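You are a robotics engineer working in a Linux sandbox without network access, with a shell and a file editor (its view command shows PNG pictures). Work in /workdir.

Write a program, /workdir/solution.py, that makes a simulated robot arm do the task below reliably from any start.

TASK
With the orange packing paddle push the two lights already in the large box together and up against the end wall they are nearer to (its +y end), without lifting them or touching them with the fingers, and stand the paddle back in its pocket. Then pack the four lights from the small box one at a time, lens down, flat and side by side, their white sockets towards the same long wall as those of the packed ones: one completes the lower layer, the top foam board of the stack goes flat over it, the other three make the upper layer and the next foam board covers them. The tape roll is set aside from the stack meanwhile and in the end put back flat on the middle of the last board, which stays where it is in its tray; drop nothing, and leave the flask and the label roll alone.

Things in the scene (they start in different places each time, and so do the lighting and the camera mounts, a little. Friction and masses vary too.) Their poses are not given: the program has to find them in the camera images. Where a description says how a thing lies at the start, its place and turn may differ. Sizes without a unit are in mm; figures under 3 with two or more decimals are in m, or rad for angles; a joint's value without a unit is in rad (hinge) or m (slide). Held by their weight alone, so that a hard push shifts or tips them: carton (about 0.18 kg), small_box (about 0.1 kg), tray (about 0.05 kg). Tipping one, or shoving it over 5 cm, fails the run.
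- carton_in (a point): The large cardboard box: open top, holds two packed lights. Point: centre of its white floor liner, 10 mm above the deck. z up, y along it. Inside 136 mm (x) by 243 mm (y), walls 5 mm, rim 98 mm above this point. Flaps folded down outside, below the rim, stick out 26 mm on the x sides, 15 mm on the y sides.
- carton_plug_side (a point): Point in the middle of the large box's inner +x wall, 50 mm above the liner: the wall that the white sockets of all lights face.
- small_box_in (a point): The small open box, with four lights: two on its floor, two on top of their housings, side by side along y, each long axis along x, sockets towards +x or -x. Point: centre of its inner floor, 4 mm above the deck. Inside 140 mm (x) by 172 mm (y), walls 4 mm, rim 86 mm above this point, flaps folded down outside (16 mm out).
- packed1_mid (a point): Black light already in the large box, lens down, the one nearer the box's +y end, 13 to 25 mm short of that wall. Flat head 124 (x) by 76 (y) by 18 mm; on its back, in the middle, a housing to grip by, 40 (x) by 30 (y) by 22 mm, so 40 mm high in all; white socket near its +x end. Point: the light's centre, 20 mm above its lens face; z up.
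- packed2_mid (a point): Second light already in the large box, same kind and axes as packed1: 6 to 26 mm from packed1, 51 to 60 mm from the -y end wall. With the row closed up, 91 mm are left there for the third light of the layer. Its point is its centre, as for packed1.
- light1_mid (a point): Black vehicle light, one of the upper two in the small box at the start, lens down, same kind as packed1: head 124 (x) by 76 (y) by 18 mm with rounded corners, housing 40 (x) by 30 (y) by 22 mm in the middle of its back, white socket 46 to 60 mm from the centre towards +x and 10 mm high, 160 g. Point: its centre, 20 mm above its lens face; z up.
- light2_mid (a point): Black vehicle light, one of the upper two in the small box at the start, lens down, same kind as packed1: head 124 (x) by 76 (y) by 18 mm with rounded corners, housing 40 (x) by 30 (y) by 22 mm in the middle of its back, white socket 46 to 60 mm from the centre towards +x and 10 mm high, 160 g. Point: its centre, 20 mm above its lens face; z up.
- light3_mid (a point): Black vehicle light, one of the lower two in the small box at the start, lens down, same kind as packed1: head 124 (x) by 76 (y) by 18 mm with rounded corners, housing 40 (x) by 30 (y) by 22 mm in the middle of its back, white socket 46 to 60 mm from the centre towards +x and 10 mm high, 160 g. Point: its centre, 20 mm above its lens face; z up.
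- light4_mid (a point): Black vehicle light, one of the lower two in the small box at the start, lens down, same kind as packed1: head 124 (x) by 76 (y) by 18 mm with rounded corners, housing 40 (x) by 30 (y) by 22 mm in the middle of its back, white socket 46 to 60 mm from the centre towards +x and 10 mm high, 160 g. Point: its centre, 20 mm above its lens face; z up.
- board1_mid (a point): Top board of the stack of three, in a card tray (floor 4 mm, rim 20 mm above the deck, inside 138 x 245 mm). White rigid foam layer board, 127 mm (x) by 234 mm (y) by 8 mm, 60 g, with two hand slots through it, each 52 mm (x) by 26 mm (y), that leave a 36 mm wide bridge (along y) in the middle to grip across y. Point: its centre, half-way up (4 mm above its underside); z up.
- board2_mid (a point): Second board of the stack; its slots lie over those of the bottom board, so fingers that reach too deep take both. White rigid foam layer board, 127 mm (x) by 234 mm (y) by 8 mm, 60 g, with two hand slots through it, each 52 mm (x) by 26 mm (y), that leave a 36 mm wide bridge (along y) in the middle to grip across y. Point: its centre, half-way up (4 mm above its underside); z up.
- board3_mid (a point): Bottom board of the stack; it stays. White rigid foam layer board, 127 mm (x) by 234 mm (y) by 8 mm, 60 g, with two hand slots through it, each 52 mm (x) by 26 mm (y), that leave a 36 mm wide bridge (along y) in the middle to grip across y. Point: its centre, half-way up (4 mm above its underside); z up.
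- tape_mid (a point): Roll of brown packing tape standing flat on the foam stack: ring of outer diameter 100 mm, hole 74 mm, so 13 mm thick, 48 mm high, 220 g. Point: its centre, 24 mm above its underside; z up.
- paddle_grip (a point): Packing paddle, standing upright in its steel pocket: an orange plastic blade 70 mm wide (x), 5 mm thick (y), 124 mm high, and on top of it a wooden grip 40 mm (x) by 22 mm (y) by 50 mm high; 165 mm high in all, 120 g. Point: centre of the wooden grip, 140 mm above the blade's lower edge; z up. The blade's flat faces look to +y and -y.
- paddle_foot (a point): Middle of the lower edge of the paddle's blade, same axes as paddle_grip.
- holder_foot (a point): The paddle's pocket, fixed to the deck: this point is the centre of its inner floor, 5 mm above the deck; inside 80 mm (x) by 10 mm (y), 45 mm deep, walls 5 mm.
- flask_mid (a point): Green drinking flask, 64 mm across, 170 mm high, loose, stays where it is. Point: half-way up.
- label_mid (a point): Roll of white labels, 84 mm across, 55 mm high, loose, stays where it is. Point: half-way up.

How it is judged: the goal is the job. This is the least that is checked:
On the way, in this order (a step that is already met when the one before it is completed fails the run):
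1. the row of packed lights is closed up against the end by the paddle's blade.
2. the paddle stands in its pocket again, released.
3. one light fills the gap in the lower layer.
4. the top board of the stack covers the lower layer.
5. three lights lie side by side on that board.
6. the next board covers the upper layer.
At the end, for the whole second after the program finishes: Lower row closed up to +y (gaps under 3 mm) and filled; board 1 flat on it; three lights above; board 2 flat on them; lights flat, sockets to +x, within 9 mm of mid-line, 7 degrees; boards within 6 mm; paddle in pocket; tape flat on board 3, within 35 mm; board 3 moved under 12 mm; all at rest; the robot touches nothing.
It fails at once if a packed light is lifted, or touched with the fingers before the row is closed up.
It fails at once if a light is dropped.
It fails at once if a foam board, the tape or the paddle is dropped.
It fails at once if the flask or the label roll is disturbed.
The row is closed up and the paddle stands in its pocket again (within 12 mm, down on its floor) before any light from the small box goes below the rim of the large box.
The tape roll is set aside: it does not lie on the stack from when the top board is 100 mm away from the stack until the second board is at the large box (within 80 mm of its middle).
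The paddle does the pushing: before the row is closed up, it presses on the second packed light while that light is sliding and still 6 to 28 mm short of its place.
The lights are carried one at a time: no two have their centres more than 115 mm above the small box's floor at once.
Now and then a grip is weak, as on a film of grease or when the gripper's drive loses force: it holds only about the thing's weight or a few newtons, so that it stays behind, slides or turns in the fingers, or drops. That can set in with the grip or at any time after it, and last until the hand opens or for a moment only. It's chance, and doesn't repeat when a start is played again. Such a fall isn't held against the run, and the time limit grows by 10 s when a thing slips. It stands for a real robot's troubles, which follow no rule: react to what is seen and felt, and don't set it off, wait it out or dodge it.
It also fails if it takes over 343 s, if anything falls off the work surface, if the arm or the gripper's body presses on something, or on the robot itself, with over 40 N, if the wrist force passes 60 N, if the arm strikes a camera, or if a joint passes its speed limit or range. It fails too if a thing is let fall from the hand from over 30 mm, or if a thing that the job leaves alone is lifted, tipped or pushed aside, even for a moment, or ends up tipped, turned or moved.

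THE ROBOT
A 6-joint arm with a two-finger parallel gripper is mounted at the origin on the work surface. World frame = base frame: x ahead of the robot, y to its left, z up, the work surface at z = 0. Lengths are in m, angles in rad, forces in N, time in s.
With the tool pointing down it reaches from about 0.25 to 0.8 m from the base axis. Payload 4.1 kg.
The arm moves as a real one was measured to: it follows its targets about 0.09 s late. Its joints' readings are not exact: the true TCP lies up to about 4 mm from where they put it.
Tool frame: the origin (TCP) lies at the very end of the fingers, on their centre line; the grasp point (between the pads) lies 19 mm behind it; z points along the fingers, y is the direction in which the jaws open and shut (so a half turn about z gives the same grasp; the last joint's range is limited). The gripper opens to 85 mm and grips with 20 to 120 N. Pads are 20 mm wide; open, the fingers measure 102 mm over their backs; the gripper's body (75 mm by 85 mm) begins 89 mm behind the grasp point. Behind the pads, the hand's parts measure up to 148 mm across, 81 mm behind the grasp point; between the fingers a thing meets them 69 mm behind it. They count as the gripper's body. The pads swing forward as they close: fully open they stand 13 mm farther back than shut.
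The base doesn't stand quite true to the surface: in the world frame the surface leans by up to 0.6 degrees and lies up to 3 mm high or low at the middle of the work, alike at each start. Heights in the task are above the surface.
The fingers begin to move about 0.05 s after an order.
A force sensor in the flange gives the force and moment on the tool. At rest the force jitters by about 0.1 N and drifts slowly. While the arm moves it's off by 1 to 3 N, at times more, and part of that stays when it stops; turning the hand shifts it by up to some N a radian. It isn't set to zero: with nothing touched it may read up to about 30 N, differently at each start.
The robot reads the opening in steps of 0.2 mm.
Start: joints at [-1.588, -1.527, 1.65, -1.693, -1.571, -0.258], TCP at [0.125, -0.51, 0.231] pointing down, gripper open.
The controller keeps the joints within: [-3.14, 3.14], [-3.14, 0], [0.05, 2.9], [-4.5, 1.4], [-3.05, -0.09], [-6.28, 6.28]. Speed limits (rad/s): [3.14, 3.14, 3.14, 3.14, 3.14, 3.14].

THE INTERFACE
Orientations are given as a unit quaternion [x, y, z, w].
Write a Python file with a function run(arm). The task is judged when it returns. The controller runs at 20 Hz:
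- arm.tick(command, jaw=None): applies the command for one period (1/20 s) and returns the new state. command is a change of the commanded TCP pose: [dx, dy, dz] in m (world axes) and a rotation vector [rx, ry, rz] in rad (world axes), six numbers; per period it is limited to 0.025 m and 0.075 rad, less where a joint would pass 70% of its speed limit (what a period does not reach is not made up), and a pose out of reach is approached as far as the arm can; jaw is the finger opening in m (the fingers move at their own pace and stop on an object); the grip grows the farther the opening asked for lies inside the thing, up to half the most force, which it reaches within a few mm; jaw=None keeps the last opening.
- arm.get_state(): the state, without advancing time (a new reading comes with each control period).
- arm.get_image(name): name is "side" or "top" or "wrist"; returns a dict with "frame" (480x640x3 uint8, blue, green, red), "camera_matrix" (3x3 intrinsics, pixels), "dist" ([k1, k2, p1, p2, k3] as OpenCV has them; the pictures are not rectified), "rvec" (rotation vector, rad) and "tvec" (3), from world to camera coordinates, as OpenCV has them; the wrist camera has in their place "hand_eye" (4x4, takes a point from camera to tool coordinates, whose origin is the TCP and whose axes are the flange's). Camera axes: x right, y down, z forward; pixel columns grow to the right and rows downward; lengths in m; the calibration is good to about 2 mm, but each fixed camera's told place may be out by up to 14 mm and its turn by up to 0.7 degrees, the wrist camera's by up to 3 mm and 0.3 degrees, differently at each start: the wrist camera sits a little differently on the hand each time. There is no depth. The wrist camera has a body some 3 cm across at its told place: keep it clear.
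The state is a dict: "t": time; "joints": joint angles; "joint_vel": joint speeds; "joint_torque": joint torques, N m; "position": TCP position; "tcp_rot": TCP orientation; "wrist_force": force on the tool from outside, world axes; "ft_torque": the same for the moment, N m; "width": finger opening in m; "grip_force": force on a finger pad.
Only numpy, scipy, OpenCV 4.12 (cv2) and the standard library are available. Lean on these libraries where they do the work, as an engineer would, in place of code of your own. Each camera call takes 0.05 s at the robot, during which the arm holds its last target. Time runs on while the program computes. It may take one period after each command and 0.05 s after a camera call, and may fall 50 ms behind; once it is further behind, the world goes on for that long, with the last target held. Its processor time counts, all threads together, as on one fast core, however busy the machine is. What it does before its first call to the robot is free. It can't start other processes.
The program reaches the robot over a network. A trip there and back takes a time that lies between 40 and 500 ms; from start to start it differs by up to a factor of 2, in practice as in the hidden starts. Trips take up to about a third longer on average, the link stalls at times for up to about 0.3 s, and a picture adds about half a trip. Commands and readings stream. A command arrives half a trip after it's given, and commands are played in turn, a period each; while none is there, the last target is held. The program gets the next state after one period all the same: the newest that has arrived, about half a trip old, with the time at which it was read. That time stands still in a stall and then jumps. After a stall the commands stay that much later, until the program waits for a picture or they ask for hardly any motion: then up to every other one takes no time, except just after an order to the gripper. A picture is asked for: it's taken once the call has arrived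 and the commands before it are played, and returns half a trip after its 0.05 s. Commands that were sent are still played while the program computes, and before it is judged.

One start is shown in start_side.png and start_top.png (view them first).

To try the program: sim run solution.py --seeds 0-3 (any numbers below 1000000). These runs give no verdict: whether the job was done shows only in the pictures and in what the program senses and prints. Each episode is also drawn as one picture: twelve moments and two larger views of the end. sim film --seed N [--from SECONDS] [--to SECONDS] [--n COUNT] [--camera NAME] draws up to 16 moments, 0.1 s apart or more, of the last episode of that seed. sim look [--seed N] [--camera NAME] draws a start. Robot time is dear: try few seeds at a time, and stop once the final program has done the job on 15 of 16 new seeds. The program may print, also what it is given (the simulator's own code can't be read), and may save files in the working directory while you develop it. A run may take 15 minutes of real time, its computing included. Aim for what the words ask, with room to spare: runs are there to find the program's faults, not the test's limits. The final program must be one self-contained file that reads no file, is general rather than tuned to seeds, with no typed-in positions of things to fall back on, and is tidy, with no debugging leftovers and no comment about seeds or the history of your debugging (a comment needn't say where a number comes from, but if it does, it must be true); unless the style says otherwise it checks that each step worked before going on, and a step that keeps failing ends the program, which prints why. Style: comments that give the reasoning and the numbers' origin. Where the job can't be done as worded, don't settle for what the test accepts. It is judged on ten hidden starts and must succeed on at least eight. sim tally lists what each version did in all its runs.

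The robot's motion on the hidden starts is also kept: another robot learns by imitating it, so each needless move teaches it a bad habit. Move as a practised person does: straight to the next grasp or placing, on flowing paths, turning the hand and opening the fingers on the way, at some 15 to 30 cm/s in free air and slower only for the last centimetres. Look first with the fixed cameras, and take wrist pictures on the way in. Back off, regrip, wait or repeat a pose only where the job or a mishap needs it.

View /workdir/start_side.png

View /workdir/start_top.png

```bash
cd /workdir; ls -la; sim --help; nproc; python3 -c "import cv2,scipy,numpy;print(cv2.__version__,scipy.__version__,numpy.__version__)"
```

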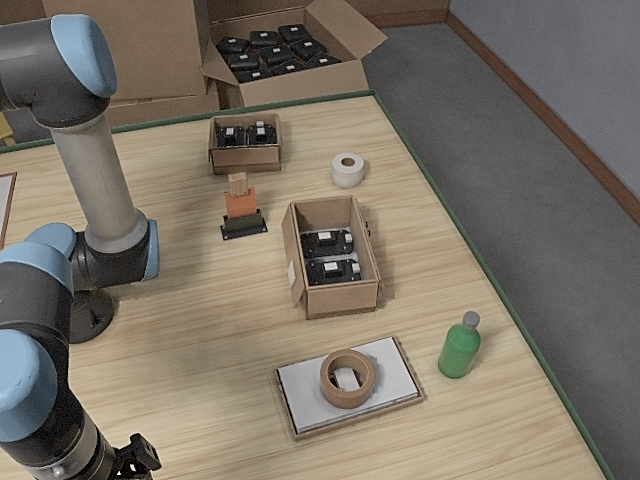

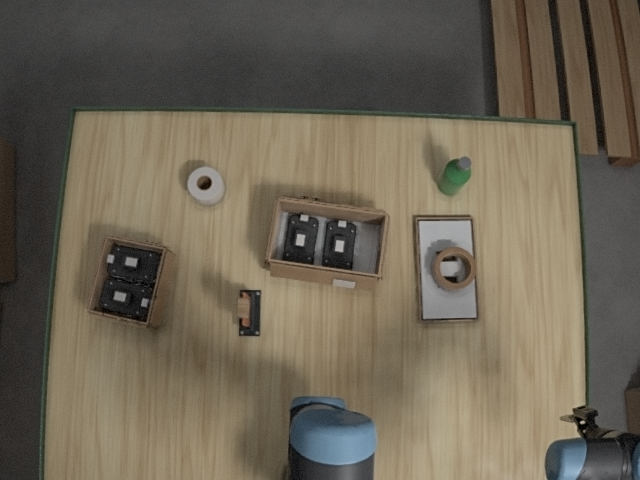

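```text
total 872
drwxr-xr-x  3 agent agent   4096 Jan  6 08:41 .
drwxr-xr-x 23 root  root    4096 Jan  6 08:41 ..
drwxr-xr-x  2 agent agent   4096 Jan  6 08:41 pics
-rw-r--r--  1 agent agent 480144 Jan  1  1970 start_side.png
-rw-r--r--  1 agent agent 396174 Jan  1  1970 start_top.png
usage: sim [-h] {run,look,film,tally} ...

positional arguments:
  {run,look,film,tally}

options:
  -h, --help            show this help message and exit
4
4.12.0 1.16.1 2.3.5
```

```bash
cd /workdir; for c in run look film tally; do sim $c --help; done; ls pics; sim tally; for s in 1 2 3; do sim look --seed $s; done; ls pics
```

```text
usage: sim run [-h] [--seeds SEEDS] [--film] program

positional arguments:
  program

options:
  -h, --help     show this help message and exit
  --seeds SEEDS
  --film
usage: sim look [-h] [--seed SEED] [--camera CAMERA]

options:
  -h, --help       show this help message and exit
  --seed SEED
  --camera CAMERA
usage: sim film [-h] [--seed SEED] [--from START] [--to STOP] [--n N]
                [--camera CAMERA]

options:
  -h, --help       show this help message and exit
  --seed SEED
  --from START
  --to STOP
  --n N
  --camera CAMERA
usage: sim tally [-h] [program]

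positional arguments:
  program

options:
  -h, --help  show this help message and exit
no runs yet
picture: /workdir/pics/look_1.png
picture: /workdir/pics/look_2.png
picture: /workdir/pics/look_3.png
look_1.png
look_2.png
look_3.png
```

View /workdir/pics/look_1.png

View /workdir/pics/look_2.png

View /workdir/pics/look_3.png

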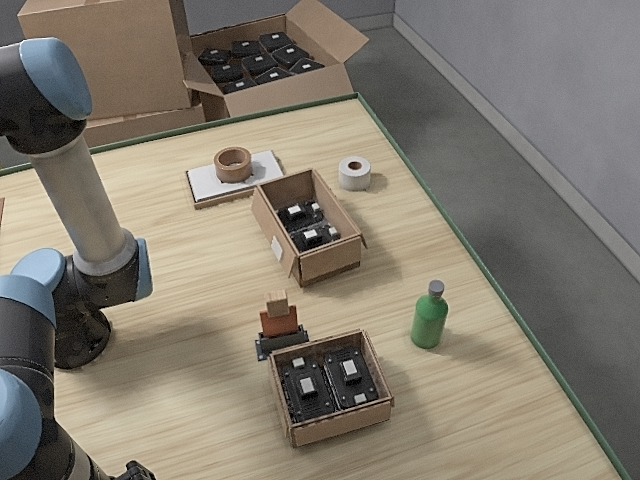

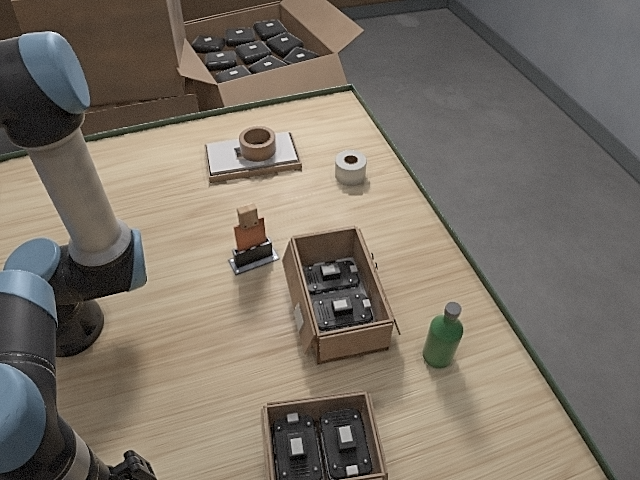

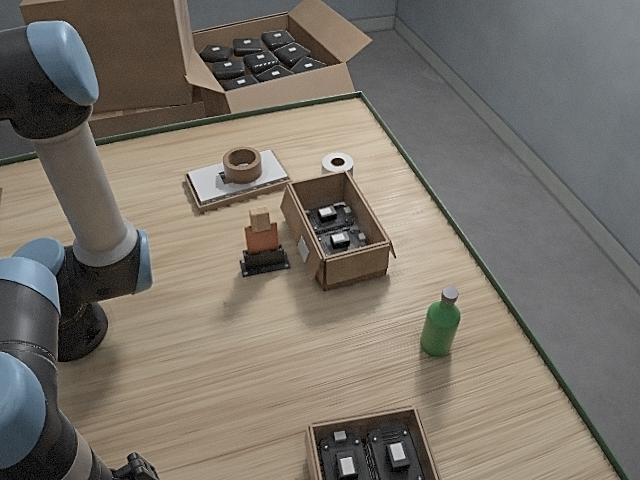

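```bash
cd /workdir; mkdir -p dev; for s in $(seq 0 11); do sim look --seed $s --camera top >/dev/null; ls pics | tr '\n' ' ' >/dev/null; f=$(ls -t pics/* | head -1); cp $f dev/top_$s.png; done; sim look --seed 0 --camera wrist; ls pics
python3 -c "
import cv2,numpy as np
im=[cv2.imread(f'dev/top_{s}.png') for s in range(12)]
print(im[0].shape)
cv2.imwrite('dev/m.png',np.vstack([np.hstack([i[80:420] for i in im[r*3:r*3+3]]) for r in range(4)]))"
```

View /workdir/dev/m.png

```text
picture: /workdir/pics/look_16.png
look_1.png
look_10.png
look_11.png
look_12.png
look_13.png
look_14.png
look_15.png
look_16.png
look_2.png
look_3.png
look_4.png
look_5.png
look_6.png
look_7.png
look_8.png
look_9.png
(480, 640, 3)
```

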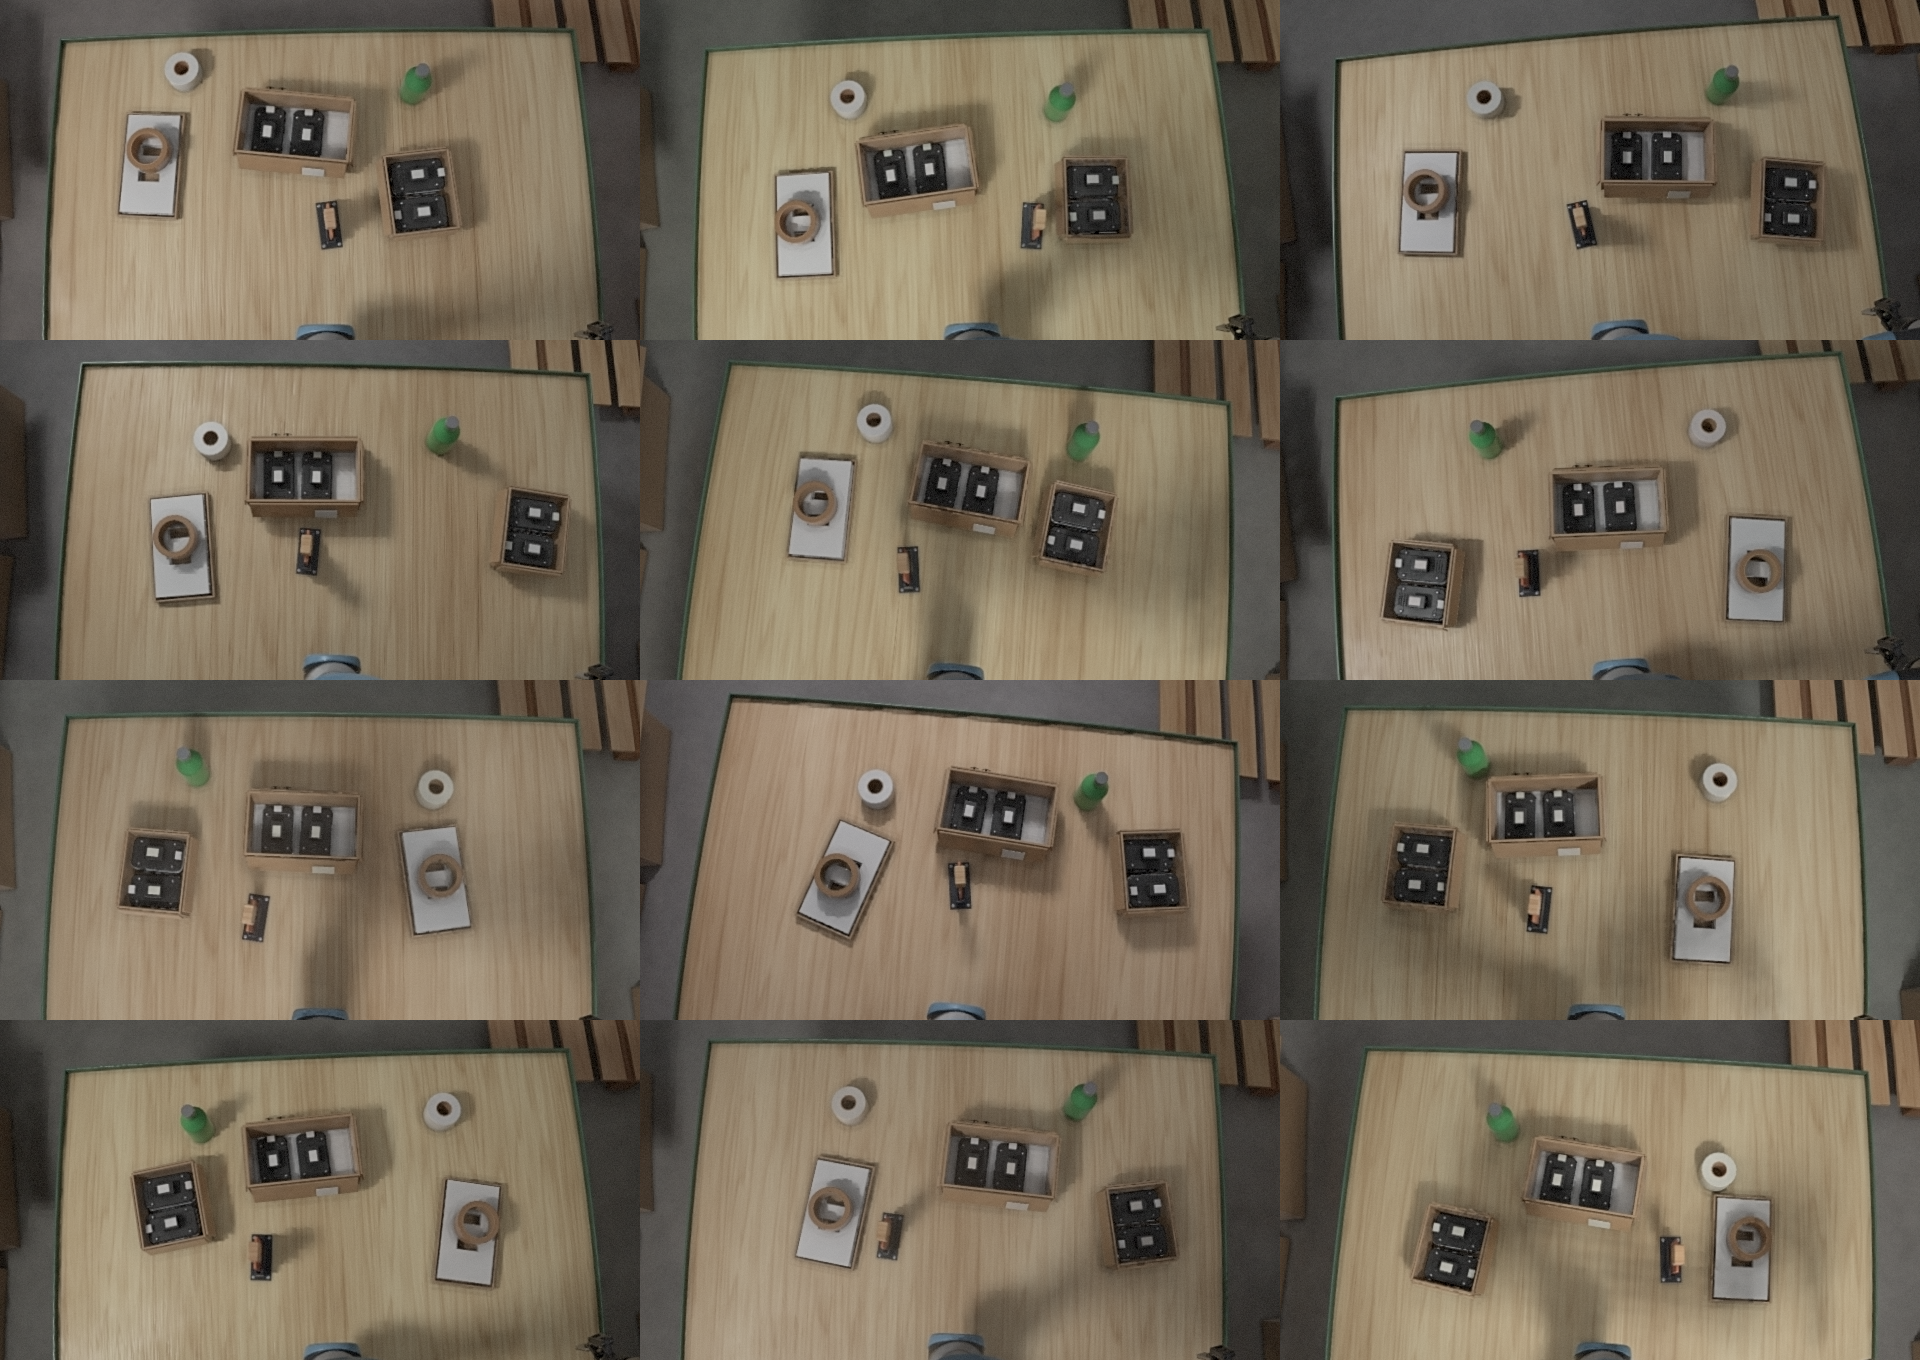

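```bash
cd /workdir; cat > dev/probe0.py <<'E'
import numpy as np, pickle, time
from scipy.spatial.transform import Rotation as R
def run(arm):
    np.set_printoptions(precision=4,suppress=True)
    s=arm.get_state(); print(s)
    out={}
    for n in ('top','side','wrist'):
        im=arm.get_image(n); out[n]=im
        print(n,{k:np.array(v) for k,v in im.items() if k!='frame'}, arm.get_state()['t'])
    out['s']=s
    pickle.dump(out,open('dev/p0_%d.pkl'%int(time.time()*10),'wb'))
E
sim run dev/probe0.py --seeds 0; ls dev pics
```

View /workdir/pics/look_16.png

```text
seed 0: ran (1.77 s)
  peaks (forces smoothed over 0.04 s; joint_speed as a share of its limit): {'wrist_N': 0.03, 'joint_speed': 0.0}
  printed:
    {'t': 0.0, 'joints': array([-1.5881, -1.5271,  1.6496, -1.6932, -1.5708, -0.2581]), 'joint_vel': array([ 0.0009, -0.0008, -0.0025, -0.0005, -0.0022,  0.0001]), 'joint_torque': array([  0.1188, -25.0518, -22.9376,  -2.5174,   0.0123,   0.004 ]), 'position': array([ 0.1252, -0.5098,  0.2312]), 'tcp_rot': array([ 0.7869, -0.6171, -0.    , -0.    ]), 'wrist_force': array([  8.197 ,  15.9095, -26.6583]), 'ft_torque': array([ 0.5498, -0.0192,  0.1586]), 'grip_force': 0.0, 'width': 0.08547}
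    top {'camera_matrix': array([[603.7806,   0.    , 320.6837],
           [  0.    , 603.7806, 236.5805],
           [  0.    ,   0.    ,   1.    ]]), 'dist': array([-0.1966,  0.    ,  0.    ,  0.    ,  0.    ]), 'rvec': array([ 2.087 , -2.1495,  0.2088]), 'tvec': array([0.0149, 0.5792, 1.3205])} 0.1167
    side {'camera_matrix': array([[534.3635,   0.    , 322.707 ],
           [  0.    , 534.3635, 233.0808],
           [  0.    ,   0.    ,   1.    ]]), 'dist': array([-0.1299,  0.    ,  0.    ,  0.    ,  0.    ]), 'rvec': array([ 2.3403, -0.36  ,  0.1411]), 'tvec': array([-0.5363,  0.1949,  1.094 ])} 0.25
    wrist {'camera_matrix': array([[377.7039,   0.    , 317.6258],
           [  0.    , 377.7039, 241.7014],
           [  0.    ,   0.    ,   1.    ]]), 'dist': array([-0.0793,  0.    ,  0.    ,  0.    ,  0.    ]), 'hand_eye': array([[-0.    , -0.9642, -0.2652,  0.0788],
           [ 1.    , -0.0001,  0.0002,  0.0151],
           [-0.0003, -0.2652,  0.9642, -0.1885],
           [ 0.    ,  0.    ,  0.    ,  1.    ]])} 0.4333
1 run
dev:
m.png
p0_17992250985.pkl
probe0.py
top_0.png
top_1.png
top_10.png
top_11.png
top_2.png
top_3.png
top_4.png
top_5.png
top_6.png
top_7.png
top_8.png
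top_9.png

pics:
look_1.png
look_10.png
look_11.png
look_12.png
look_13.png
look_14.png
look_15.png
look_16.png
look_2.png
look_3.png
look_4.png
look_5.png
look_6.png
look_7.png
look_8.png
look_9.png
```

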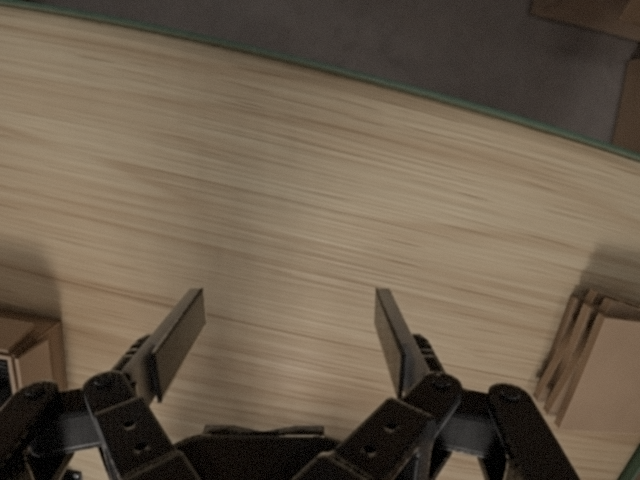

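```bash
cd /workdir; rm dev/p0_*; cat > dev/probe0.py <<'E'
import numpy as np, pickle, time, os
def run(arm):
    np.set_printoptions(precision=4,suppress=True)
    s=arm.get_state()
    out={}; ts=[]
    for n in ('top','side','wrist'):
        im=arm.get_image(n); out[n]=im; ts.append(arm.get_state()['t'])
    out['s']=s
    key='%.0f'%(abs(out['top']['tvec'][0])*1e6)
    print(key,ts,out['wrist']['hand_eye'][:3,3],out['wrist']['camera_matrix'][0],out['wrist']['dist'][0],s['position'],s['width'])
    pickle.dump(out,open('dev/p0_%s.pkl'%key,'wb'))
E
time sim run dev/probe0.py --seeds 0-15 | grep -v -e peaks -e printed
```

```text
seed 0: ran (1.77 s)
    14886 [0.1167, 0.25, 0.4333] [ 0.0788  0.0151 -0.1885] [377.7039   0.     317.6258] -0.07930757995338711 [ 0.1252 -0.5098  0.2312] 0.08547
seed 1: ran (1.72 s)
    46921 [0.1167, 0.2417, 0.3917] [ 0.0788  0.0151 -0.1885] [377.7039   0.     317.6258] -0.07930757995338711 [ 0.1252 -0.5098  0.2312] 0.08547
seed 2: ran (1.92 s)
    56126 [0.15, 0.3583, 0.5667] [ 0.0788  0.0151 -0.1885] [377.7039   0.     317.6258] -0.07930757995338711 [ 0.1252 -0.5098  0.2312] 0.08547
seed 3: ran (1.72 s)
    5038 [0.1083, 0.25, 0.4] [ 0.0788  0.0151 -0.1885] [377.7039   0.     317.6258] -0.07930757995338711 [ 0.1252 -0.5098  0.2312] 0.08547
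seed 4: ran (1.72 s)
    22781 [0.1083, 0.25, 0.3917] [ 0.0788  0.0151 -0.1885] [377.7039   0.     317.6258] -0.07930757995338711 [ 0.1252 -0.5098  0.2312] 0.08547
seed 5: ran (1.72 s)
    58632 [0.1167, 0.2583, 0.3833] [ 0.0788  0.0151 -0.1885] [377.7039   0.     317.6258] -0.07930757995338711 [ 0.1252 -0.5098  0.2312] 0.08547
seed 6: ran (1.69 s)
    15740 [0.1083, 0.2417, 0.3667] [ 0.0788  0.0151 -0.1885] [377.7039   0.     317.6258] -0.07930757995338711 [ 0.1252 -0.5098  0.2312] 0.08547
seed 7: ran (1.93 s)
    36817 [0.15, 0.375, 0.5833] [ 0.0788  0.0151 -0.1885] [377.7039   0.     317.6258] -0.07930757995338711 [ 0.1252 -0.5098  0.2312] 0.08547
seed 8: ran (1.72 s)
    27512 [0.1167, 0.2583, 0.3833] [ 0.0788  0.0151 -0.1885] [377.7039   0.     317.6258] -0.07930757995338711 [ 0.1252 -0.5098  0.2312] 0.08547
seed 9: ran (1.81 s)
    36373 [0.1333, 0.2917, 0.4667] [ 0.0788  0.0151 -0.1885] [377.7039   0.     317.6258] -0.07930757995338711 [ 0.1252 -0.5098  0.2312] 0.08547
seed 10: ran (1.82 s)
    14127 [0.125, 0.3, 0.4833] [ 0.0788  0.0151 -0.1885] [377.7039   0.     317.6258] -0.07930757995338711 [ 0.1252 -0.5098  0.2312] 0.08547
seed 11: ran (1.78 s)
    9891 [0.125, 0.2917, 0.45] [ 0.0788  0.0151 -0.1885] [377.7039   0.     317.6258] -0.07930757995338711 [ 0.1252 -0.5098  0.2312] 0.08547
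seed 12: ran (1.87 s)
    7075 [0.1417, 0.3417, 0.5333] [ 0.0788  0.0151 -0.1885] [377.7039   0.     317.6258] -0.07930757995338711 [ 0.1252 -0.5098  0.2312] 0.08547
seed 13: ran (1.91 s)
    25522 [0.1583, 0.35, 0.5667] [ 0.0788  0.0151 -0.1885] [377.7039   0.     317.6258] -0.07930757995338711 [ 0.1252 -0.5098  0.2312] 0.08547
seed 14: ran (1.81 s)
    5026 [0.1417, 0.3, 0.4667] [ 0.0788  0.0151 -0.1885] [377.7039   0.     317.6258] -0.07930757995338711 [ 0.1252 -0.5098  0.2312] 0.08547
seed 15: ran (1.8 s)
    19373 [0.1333, 0.2917, 0.4583] [ 0.0788  0.0151 -0.1885] [377.7039   0.     317.6258] -0.07930757995338711 [ 0.1252 -0.5098  0.2312] 0.08547
16 run

real	0m40.971s
user	0m0.046s
sys	0m0.013s
```

```bash
cd /workdir; i=0; for k in 14886 46921 56126 5038 22781 58632 15740 36817 27512 36373 14127 9891 7075 25522 5026 19373; do mv dev/p0_$k.pkl dev/s$i.pkl; i=$((i+1)); done
cat > dev/a.py <<'E'
import pickle,cv2,numpy as np
def ortho(im,z,res=0.002,x0=0.0,x1=1.0,y0=-0.75,y1=0.75):
    X,Y=np.meshgrid(np.arange(x1,x0,-res),np.arange(y1,y0,-res),indexing='ij')
    P=np.stack([X,Y,np.full_like(X,z)],-1).reshape(-1,3)
    uv=cv2.projectPoints(P,np.array(im['rvec']),np.array(im['tvec']),np.array(im['camera_matrix']),np.array(im['dist']))[0].reshape(*X.shape,2).astype(np.float32)
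    return cv2.remap(im['frame'],uv,None,cv2.INTER_CUBIC)
D=[pickle.load(open(f'dev/s{i}.pkl','rb')) for i in range(16)]
for d in D:
    o=[]
    for n in('top','side'):
        Rm=cv2.Rodrigues(np.array(d[n]['rvec']))[0]; o.append(np.round(-Rm.T@np.array(d[n]['tvec']),3))
    print(o)
im=[ortho(d['top'],0) for d in D[12:16]]
cv2.imwrite('dev/m.png',np.vstack([np.hstack(im[:2]),np.hstack(im[2:])]))
cv2.imwrite('dev/m2.png',cv2.resize(D[0]['top']['frame'][120:350,100:490],None,fx=4,fy=4,interpolation=cv2.INTER_CUBIC))
E
python3 dev/a.py
```

View /workdir/dev/m.png

View /workdir/dev/m2.png

```text
[array([0.311, 0.002, 1.408]), array([ 0.328, -0.762,  0.913])]
[array([0.284, 0.016, 1.423]), array([ 0.328, -0.748,  0.929])]
[array([0.302, 0.029, 1.437]), array([ 0.326, -0.74 ,  0.952])]
[array([0.314, 0.013, 1.436]), array([ 0.307, -0.73 ,  0.918])]
[array([0.286, 0.002, 1.423]), array([ 0.343, -0.778,  0.943])]
[array([0.298, 0.025, 1.413]), array([ 0.307, -0.753,  0.939])]
[array([3.210e-01, 1.000e-03, 1.421e+00]), array([ 0.325, -0.754,  0.933])]
[array([0.278, 0.002, 1.409]), array([ 0.308, -0.762,  0.939])]
[array([0.32 , 0.018, 1.425]), array([ 0.341, -0.765,  0.958])]
[array([0.303, 0.017, 1.432]), array([ 0.34 , -0.743,  0.933])]
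[array([ 3.250e-01, -1.000e-03,  1.435e+00]), array([ 0.345, -0.736,  0.958])]
[array([0.29 , 0.005, 1.437]), array([ 0.338, -0.765,  0.965])]
[array([0.303, 0.021, 1.417]), array([ 0.308, -0.738,  0.952])]
[array([0.322, 0.013, 1.436]), array([ 0.315, -0.755,  0.951])]
[array([0.318, 0.02 , 1.424]), array([ 0.318, -0.765,  0.933])]
[array([0.3  , 0.016, 1.434]), array([ 0.322, -0.746,  0.945])]
```

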